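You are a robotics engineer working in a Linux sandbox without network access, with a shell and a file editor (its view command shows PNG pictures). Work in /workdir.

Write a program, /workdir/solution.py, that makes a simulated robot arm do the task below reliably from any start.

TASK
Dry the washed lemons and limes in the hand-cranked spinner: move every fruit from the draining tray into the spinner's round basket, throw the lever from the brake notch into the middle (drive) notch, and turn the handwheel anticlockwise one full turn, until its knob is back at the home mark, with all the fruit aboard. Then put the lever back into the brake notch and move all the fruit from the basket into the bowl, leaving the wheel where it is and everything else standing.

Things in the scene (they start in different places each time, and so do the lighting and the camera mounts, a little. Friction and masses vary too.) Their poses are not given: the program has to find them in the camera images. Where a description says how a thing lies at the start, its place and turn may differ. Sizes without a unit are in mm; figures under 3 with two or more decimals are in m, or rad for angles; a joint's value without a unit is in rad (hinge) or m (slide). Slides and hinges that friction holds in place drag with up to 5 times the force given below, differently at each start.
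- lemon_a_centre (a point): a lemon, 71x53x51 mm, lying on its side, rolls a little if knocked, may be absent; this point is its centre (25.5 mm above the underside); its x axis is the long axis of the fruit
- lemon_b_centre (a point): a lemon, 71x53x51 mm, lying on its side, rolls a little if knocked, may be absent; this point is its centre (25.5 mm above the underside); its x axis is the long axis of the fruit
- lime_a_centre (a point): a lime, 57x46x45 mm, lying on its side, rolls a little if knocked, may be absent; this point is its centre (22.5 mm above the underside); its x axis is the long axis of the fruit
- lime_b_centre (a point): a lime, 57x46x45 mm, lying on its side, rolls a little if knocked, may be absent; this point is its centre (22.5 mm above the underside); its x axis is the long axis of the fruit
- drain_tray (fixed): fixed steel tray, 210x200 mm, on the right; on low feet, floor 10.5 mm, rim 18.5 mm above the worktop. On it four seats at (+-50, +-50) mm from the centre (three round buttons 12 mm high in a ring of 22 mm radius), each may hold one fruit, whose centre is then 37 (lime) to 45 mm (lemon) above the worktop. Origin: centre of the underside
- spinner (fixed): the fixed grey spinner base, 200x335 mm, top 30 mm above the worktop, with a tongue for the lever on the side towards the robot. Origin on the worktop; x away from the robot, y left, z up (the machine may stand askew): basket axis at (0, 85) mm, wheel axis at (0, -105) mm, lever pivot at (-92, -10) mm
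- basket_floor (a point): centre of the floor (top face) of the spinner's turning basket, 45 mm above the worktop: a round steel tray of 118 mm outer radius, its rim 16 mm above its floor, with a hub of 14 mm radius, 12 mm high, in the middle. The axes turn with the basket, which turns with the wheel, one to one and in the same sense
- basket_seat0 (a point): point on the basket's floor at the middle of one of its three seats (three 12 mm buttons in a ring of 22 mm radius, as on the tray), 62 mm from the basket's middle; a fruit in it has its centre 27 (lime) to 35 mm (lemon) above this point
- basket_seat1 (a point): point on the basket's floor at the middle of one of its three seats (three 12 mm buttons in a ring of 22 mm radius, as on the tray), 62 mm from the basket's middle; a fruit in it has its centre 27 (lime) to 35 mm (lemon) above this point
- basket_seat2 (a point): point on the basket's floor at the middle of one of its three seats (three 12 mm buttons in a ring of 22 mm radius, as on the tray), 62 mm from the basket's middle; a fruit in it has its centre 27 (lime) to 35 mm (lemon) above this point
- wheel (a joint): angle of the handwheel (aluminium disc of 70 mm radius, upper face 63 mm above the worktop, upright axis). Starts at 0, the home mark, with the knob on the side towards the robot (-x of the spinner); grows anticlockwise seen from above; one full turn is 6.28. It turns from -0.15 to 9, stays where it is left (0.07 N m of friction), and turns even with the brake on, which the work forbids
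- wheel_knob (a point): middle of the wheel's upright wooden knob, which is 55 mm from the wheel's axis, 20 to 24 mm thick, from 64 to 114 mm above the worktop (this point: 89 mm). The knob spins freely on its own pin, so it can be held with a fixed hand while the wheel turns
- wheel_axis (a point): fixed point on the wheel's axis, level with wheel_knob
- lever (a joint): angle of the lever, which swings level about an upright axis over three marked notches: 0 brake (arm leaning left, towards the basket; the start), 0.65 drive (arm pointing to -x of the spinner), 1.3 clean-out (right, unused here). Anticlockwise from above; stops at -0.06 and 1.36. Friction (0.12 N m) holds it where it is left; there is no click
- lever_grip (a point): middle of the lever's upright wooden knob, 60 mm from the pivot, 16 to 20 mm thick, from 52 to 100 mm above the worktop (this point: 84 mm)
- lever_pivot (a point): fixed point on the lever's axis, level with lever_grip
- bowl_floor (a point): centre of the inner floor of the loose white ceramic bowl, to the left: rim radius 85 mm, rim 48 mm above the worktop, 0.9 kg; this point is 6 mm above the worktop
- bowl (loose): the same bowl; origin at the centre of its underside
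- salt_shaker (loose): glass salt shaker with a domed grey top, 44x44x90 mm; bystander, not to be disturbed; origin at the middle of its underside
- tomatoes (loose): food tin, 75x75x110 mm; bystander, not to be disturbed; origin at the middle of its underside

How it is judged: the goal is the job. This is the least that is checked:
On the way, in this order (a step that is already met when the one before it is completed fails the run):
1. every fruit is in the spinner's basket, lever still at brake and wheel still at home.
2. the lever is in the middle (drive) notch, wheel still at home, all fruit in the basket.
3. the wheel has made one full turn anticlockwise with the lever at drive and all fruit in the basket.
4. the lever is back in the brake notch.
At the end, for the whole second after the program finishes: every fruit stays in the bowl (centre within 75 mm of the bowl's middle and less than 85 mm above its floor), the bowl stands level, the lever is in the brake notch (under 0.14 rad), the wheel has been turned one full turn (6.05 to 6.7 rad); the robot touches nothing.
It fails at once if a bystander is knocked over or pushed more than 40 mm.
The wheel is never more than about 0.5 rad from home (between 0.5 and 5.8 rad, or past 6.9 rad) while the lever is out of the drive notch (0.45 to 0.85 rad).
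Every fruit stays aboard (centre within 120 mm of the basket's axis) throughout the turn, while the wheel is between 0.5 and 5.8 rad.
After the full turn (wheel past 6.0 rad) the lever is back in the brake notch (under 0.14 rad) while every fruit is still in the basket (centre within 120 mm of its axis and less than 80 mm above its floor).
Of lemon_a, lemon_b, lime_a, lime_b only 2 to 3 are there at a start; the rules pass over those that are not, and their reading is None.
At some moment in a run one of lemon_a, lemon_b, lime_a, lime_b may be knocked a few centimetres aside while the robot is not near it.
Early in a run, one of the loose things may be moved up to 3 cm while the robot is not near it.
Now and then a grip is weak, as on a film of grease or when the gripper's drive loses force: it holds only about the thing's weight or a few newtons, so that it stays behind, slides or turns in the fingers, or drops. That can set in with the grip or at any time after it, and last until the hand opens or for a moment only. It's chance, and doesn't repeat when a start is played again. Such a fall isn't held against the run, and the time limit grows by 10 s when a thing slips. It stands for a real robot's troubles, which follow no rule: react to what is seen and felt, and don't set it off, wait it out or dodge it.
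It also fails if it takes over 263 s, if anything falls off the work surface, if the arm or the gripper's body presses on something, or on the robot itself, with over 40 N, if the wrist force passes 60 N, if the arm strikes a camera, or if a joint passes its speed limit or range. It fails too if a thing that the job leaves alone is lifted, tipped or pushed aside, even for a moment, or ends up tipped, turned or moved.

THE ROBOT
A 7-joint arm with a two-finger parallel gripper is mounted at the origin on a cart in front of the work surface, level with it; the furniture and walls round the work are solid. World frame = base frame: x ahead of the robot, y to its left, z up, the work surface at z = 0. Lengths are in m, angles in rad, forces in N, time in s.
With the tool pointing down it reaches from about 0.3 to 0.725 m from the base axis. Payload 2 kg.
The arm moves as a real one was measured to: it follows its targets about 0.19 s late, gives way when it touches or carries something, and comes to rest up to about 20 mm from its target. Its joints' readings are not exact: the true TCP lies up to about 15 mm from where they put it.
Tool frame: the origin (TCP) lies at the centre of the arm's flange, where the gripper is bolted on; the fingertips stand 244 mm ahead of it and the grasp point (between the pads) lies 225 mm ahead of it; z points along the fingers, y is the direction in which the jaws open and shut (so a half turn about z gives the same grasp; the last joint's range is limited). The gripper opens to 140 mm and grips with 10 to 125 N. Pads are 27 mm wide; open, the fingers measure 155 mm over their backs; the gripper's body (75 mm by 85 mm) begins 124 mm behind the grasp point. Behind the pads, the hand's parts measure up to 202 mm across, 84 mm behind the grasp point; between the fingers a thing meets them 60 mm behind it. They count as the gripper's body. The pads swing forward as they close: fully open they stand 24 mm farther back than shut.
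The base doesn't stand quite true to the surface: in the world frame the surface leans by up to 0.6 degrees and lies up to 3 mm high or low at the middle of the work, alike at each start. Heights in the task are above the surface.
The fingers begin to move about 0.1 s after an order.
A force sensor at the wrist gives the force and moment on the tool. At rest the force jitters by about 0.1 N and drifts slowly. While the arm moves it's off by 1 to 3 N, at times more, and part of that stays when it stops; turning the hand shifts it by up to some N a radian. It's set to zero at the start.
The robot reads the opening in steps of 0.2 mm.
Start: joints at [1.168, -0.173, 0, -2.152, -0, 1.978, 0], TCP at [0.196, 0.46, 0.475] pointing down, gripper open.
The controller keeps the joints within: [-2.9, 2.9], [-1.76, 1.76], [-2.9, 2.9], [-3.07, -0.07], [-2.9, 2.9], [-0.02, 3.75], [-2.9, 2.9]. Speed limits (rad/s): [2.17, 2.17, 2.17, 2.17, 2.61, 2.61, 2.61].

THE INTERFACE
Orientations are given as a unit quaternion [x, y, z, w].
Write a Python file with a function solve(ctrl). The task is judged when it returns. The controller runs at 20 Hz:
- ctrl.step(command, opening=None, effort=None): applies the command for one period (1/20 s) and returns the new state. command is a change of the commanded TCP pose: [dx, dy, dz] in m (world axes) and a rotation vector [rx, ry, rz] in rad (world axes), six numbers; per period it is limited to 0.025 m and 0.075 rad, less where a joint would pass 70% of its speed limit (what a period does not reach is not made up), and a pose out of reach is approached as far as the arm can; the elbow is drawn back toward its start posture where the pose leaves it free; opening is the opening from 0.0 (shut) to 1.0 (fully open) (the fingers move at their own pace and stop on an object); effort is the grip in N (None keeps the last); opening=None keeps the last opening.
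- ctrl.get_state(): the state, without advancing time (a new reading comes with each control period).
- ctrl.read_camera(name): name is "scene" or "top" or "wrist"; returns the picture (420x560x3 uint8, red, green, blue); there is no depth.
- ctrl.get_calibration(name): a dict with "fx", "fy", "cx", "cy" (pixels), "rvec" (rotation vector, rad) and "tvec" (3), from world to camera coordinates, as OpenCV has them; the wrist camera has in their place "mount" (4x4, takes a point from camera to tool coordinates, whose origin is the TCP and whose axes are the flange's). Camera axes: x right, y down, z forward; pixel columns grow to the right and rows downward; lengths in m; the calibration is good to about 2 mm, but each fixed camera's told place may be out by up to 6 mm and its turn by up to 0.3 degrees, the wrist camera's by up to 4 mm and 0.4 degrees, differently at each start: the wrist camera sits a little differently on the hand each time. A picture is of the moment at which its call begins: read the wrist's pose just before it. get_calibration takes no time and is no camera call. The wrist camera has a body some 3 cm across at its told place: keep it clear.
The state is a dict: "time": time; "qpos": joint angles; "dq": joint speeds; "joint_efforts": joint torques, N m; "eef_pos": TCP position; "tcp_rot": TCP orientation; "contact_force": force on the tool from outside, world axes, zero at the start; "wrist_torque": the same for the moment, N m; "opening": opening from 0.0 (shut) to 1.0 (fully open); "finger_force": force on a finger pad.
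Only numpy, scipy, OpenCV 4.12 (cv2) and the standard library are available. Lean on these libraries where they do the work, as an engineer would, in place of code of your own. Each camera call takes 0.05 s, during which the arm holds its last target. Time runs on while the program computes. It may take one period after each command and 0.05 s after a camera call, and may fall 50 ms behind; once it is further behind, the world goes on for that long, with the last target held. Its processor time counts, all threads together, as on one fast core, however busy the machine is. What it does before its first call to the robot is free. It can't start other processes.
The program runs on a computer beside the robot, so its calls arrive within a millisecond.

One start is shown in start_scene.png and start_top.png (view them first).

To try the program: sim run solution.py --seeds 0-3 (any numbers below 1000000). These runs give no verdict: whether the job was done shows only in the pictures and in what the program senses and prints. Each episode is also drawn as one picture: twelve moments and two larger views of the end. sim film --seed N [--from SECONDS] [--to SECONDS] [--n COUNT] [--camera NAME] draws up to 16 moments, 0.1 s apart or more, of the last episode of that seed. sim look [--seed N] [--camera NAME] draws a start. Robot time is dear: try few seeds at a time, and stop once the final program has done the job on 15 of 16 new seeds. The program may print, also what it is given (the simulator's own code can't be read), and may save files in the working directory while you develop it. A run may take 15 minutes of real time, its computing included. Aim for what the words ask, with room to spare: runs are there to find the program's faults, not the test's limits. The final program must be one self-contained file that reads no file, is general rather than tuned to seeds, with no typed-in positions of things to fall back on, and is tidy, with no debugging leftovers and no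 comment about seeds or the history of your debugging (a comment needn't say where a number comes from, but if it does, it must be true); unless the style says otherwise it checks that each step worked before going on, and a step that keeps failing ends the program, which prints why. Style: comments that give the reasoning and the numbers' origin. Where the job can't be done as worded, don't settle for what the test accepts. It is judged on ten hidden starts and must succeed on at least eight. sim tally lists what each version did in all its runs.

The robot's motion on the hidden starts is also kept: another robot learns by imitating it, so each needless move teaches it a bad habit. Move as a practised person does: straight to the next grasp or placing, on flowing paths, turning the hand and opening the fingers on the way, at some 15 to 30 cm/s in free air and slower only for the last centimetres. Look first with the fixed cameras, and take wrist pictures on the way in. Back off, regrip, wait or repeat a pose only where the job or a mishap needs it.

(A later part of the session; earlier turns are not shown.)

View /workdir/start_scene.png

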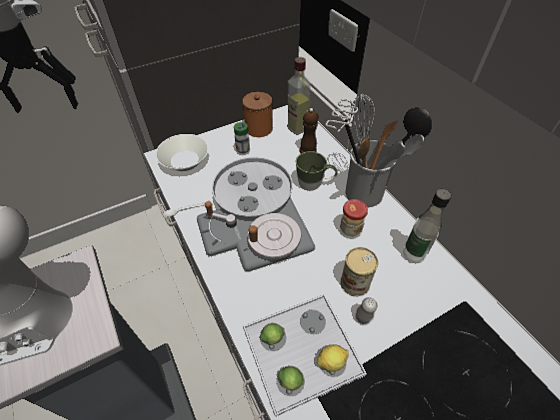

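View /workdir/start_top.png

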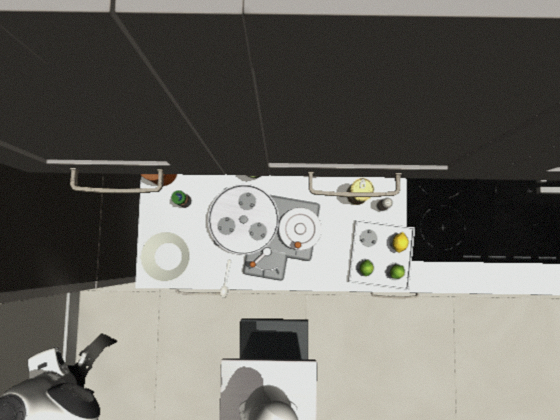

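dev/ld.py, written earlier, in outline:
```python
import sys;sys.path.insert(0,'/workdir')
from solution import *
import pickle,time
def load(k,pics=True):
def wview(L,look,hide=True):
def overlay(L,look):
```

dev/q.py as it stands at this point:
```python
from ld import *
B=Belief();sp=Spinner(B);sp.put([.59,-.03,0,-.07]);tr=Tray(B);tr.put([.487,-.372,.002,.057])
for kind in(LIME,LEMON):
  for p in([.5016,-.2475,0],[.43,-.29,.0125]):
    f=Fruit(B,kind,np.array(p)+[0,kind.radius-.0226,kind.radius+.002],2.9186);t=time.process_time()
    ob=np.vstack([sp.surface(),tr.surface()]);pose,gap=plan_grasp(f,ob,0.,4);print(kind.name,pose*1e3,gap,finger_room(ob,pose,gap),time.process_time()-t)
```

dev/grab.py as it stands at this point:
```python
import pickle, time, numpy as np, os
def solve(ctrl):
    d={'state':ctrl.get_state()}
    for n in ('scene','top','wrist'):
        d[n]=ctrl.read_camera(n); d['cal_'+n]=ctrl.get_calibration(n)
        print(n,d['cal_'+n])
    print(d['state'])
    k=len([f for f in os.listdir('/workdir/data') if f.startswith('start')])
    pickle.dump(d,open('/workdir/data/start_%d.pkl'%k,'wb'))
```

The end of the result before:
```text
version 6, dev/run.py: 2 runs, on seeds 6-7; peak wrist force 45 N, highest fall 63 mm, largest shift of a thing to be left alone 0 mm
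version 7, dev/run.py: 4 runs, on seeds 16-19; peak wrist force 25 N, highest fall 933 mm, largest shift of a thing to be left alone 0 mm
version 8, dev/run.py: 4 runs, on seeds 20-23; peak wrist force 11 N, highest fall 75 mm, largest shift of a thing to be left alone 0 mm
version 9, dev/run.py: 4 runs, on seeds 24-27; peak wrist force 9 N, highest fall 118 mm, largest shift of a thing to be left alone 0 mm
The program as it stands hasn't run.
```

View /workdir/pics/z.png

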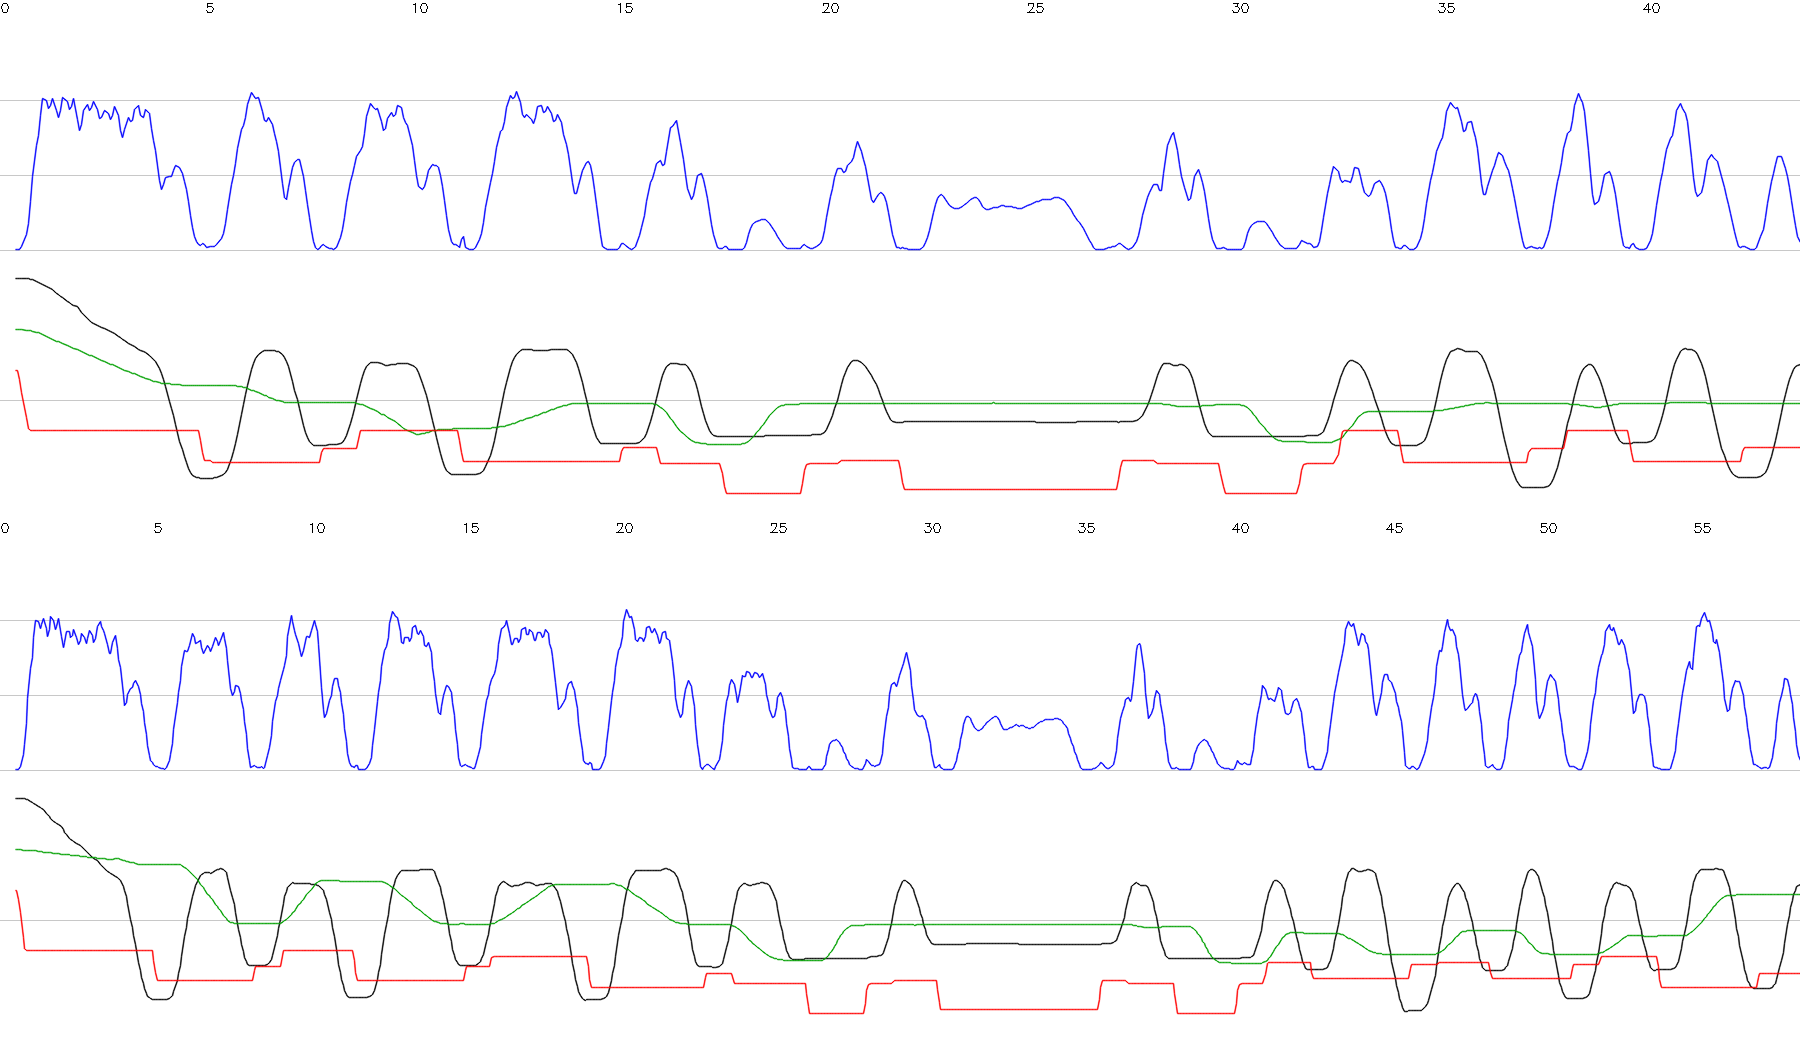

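```bash
cd /workdir && export OMP_NUM_THREADS=1 OPENBLAS_NUM_THREADS=1 && cat > dev/q.py <<'E'
from ld import *
import glob
L=load(2);ims=[]
print([l['bowl']*1e3 for l in L['looks']][::20])
for n,st,im in L['pics'][:3]: ims.append(im[:,:,::-1])
for t in (1.2,1.8,2.3,22,26,48.3,49,49.5,57): ims.append(overlay(L,min(L['looks'],key=lambda l:abs(l['t']-t))))
sheet(ims)
sheet([cv2.imread(f'pics/film_{f}.png')[675:,:600] for f in('31_17','31_19','35_22','35_23','39_25','39_26')],'pics/z2.png')
E
python3 dev/q.py
```

View /workdir/pics/z.png

View /workdir/pics/z2.png

```text
[array([510., 235.,   0.]), array([510., 235.,   0.]), array([510., 235.,   0.]), array([510., 235.,   0.]), array([510., 235.,   0.]), array([510., 235.,   0.]), array([510., 235.,   0.]), array([510., 235.,   0.])]
```

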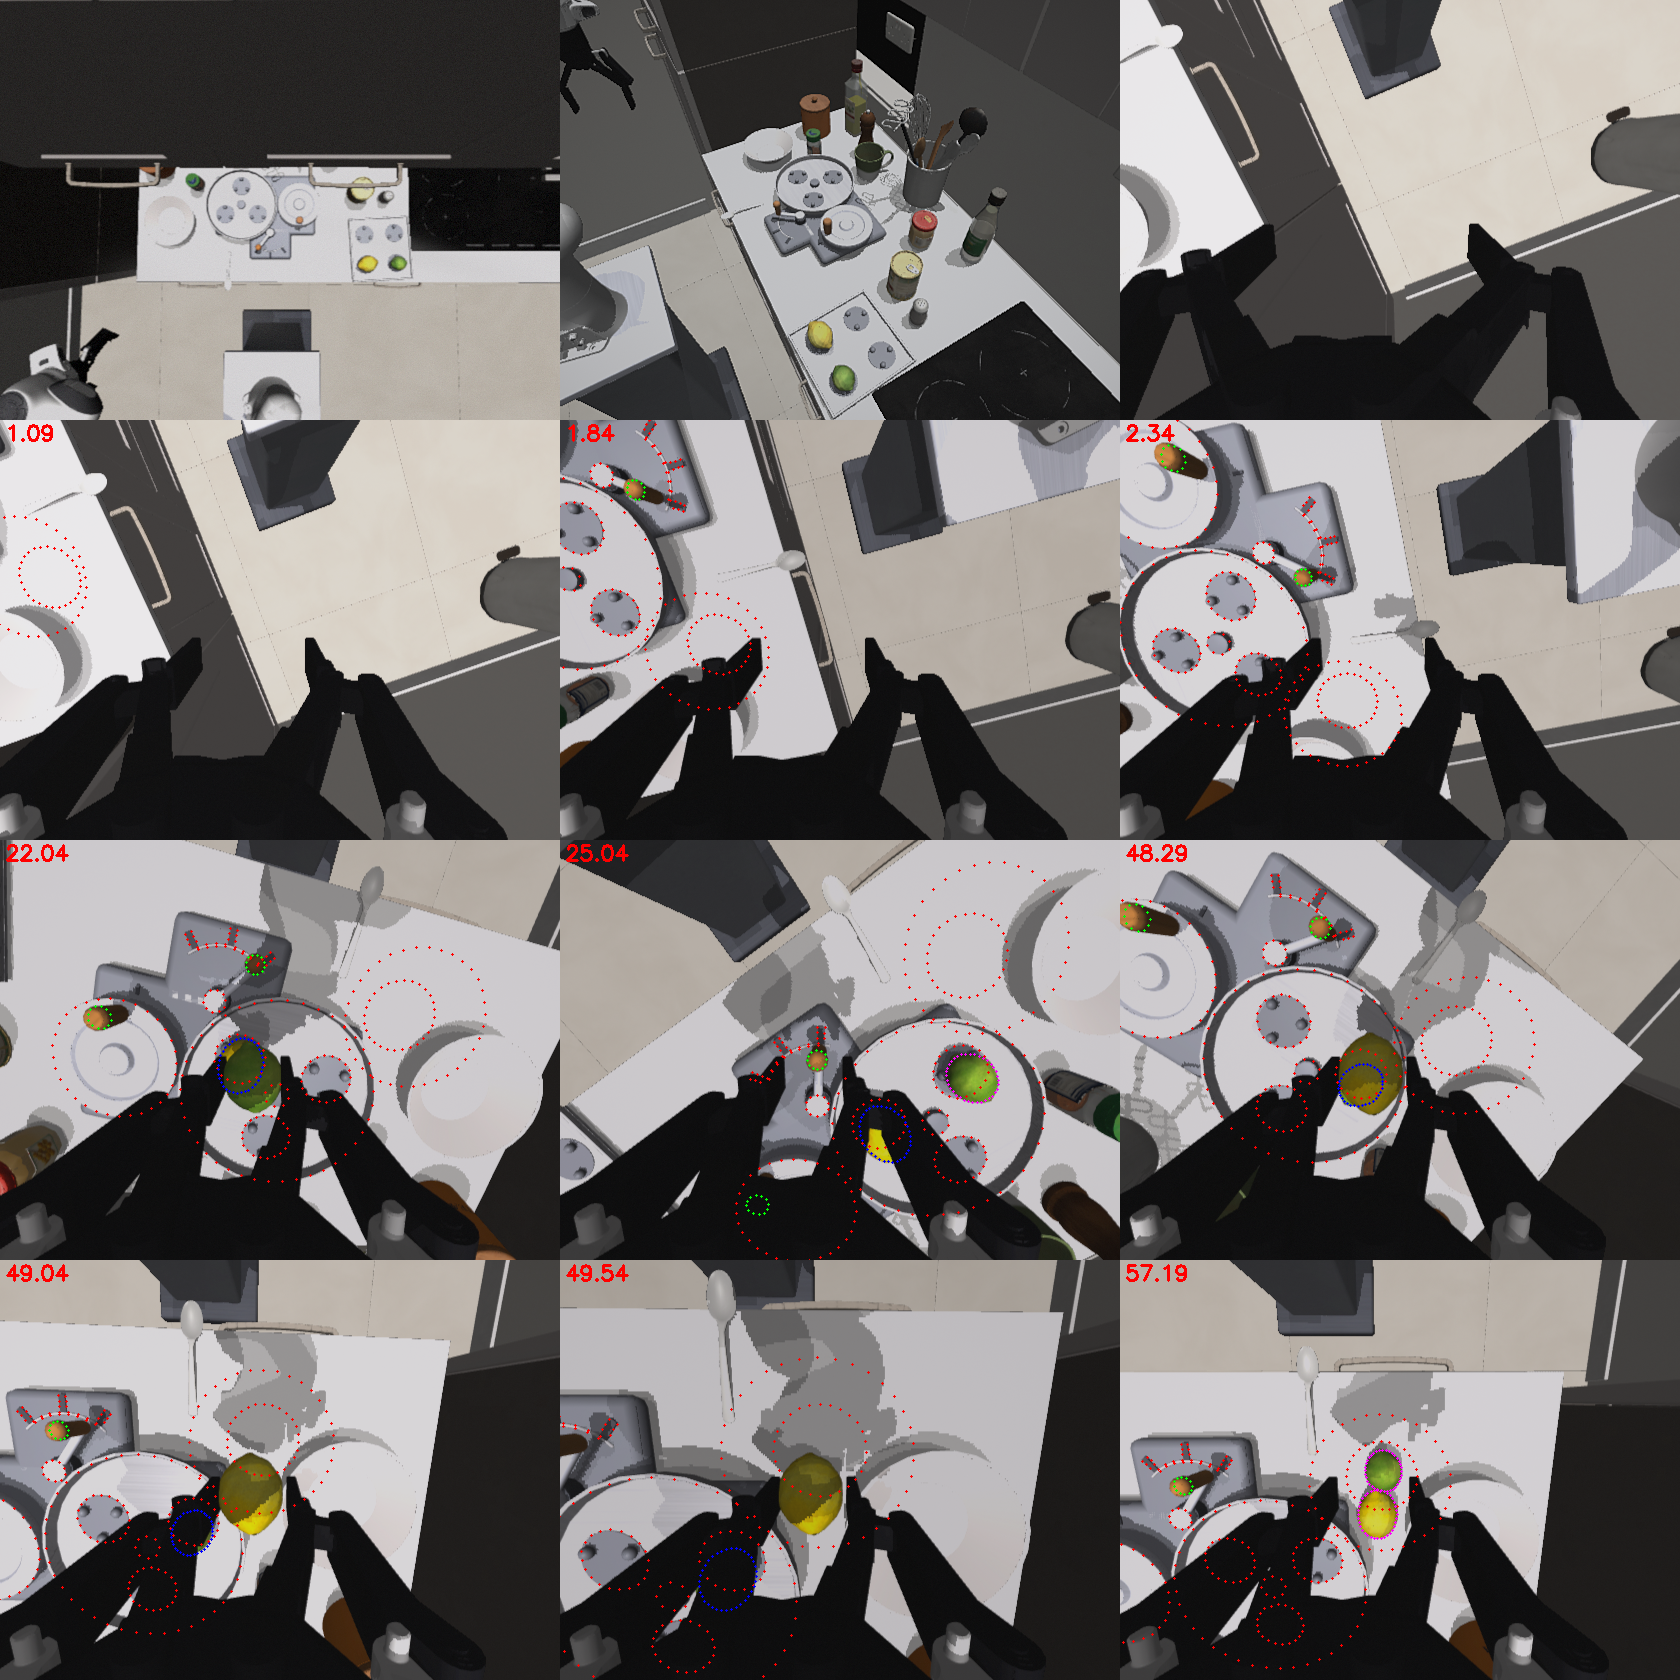

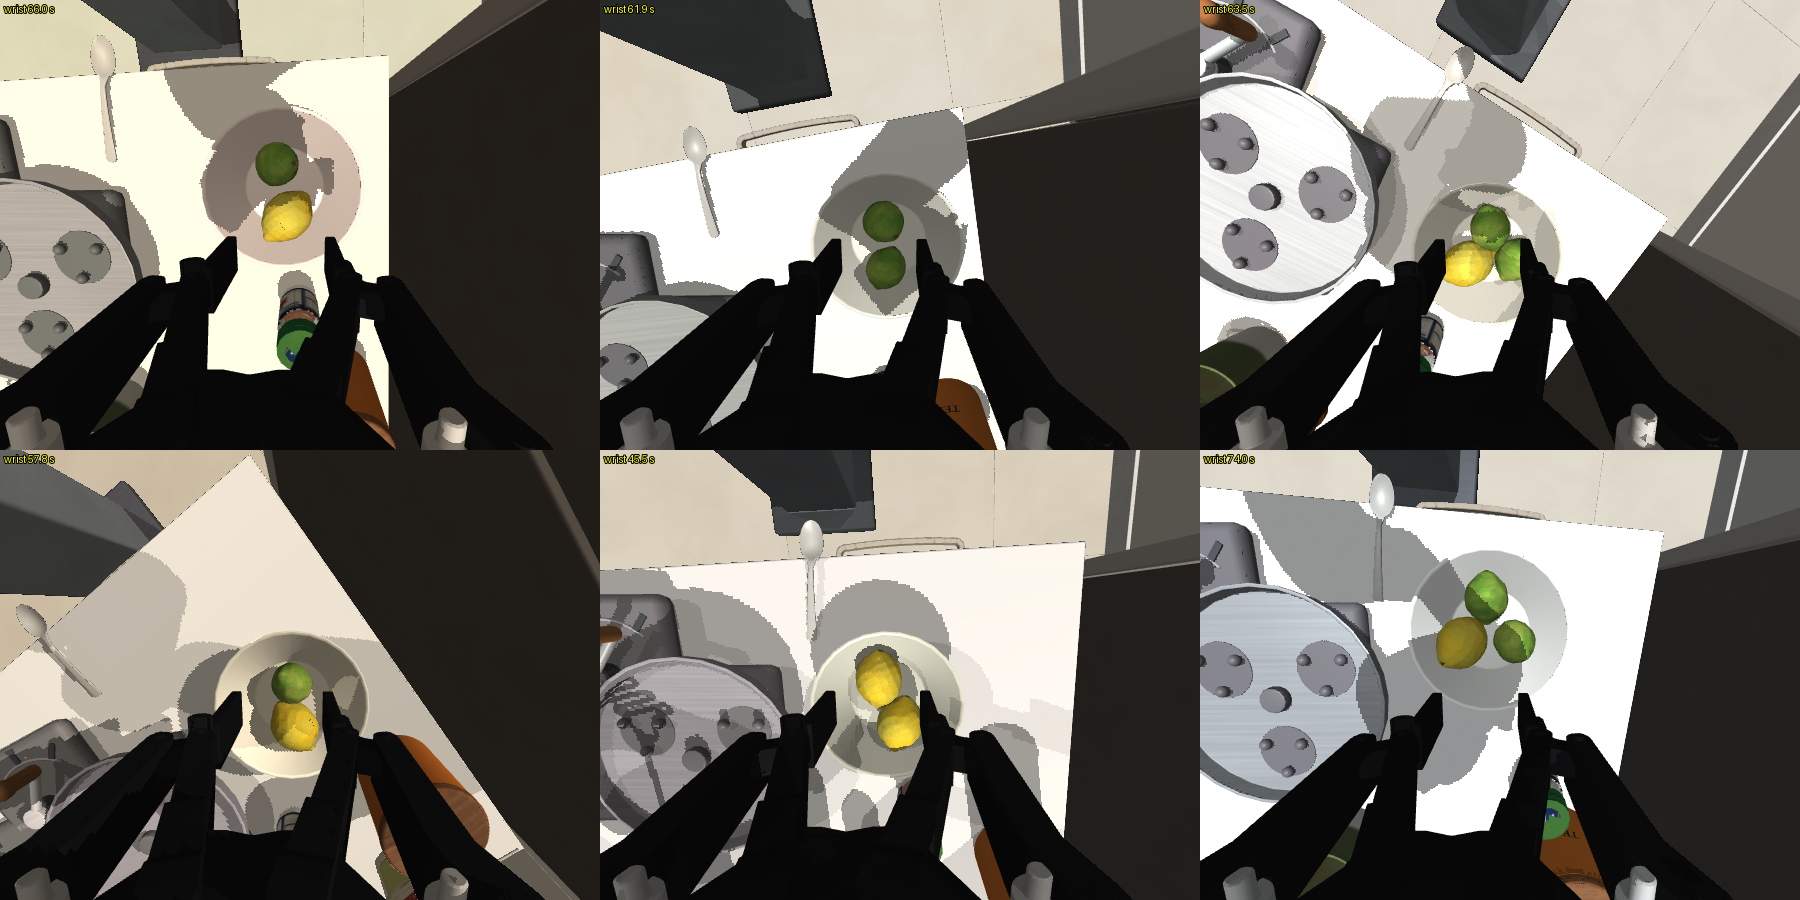

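```bash
cd /workdir && mkdir -p data/i3 && mv data/ev_* data/run_* data/pic_* data/scen_* data/i3/ && cat > dev/grab.py <<'E'
import pickle, os
def solve(ctrl):
    d={'state':ctrl.get_state()}
    for n in ('top','scene','wrist'):
        d[n]=ctrl.read_camera(n); d['cal_'+n]=ctrl.get_calibration(n)
    k=16
    while True:
        try: fh=open('/workdir/data/start_%d.pkl'%k,'xb');break
        except FileExistsError: k+=1
    pickle.dump(d,fh);fh.close();print('file',k)
E
time sim run dev/grab.py --seeds 28-63 | grep -E "^seed .*ran|file" | paste - - | awk '{print $2,$NF}' | tr '\n' ' '; ls data/old data/osc | head -40
```

```text
28: 18 29: 16 30: 17 31: 19 32: 23 33: 21 34: 22 35: 20 36: 24 37: 25 38: 26 39: 27 40: 28 41: 29 42: 30 43: 31 44: 32 45: 33 46: 34 47: 35 48: 36 49: 37 50: 38 51: 39 52: 40 53: 41 54: 42 55: 43 56: 45 57: 44 58: 46 59: 47 60: 49 61: 48 62: 50 63: 51 data/old:
ba_0.pkl
ba_1.pkl
ba_2.pkl
ev_0.txt
ev_1.txt
ev_2.txt
pic_0_0.pkl
pic_0_1.pkl
pic_1_0.pkl
pic_1_1.pkl
pic_1_2.pkl
pic_2_0.pkl
pic_2_1.pkl
pic_2_2.pkl
run_0.pkl
run_1.pkl
run_2.pkl

data/osc:
ev_0.txt
ev_1.txt
ev_2.txt
ev_3.txt
pic_0_0.pkl
pic_0_1.pkl
pic_0_2.pkl
pic_1_0.pkl
pic_1_1.pkl
pic_1_2.pkl
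pic_2_0.pkl
pic_2_1.pkl
pic_2_2.pkl
pic_3_0.pkl
pic_3_1.pkl
pic_3_2.pkl
pic_3_3.pkl
run_0.pkl
run_1.pkl
run_2.pkl

real	1m26.334s
user	0m0.049s
sys	0m0.021s
```

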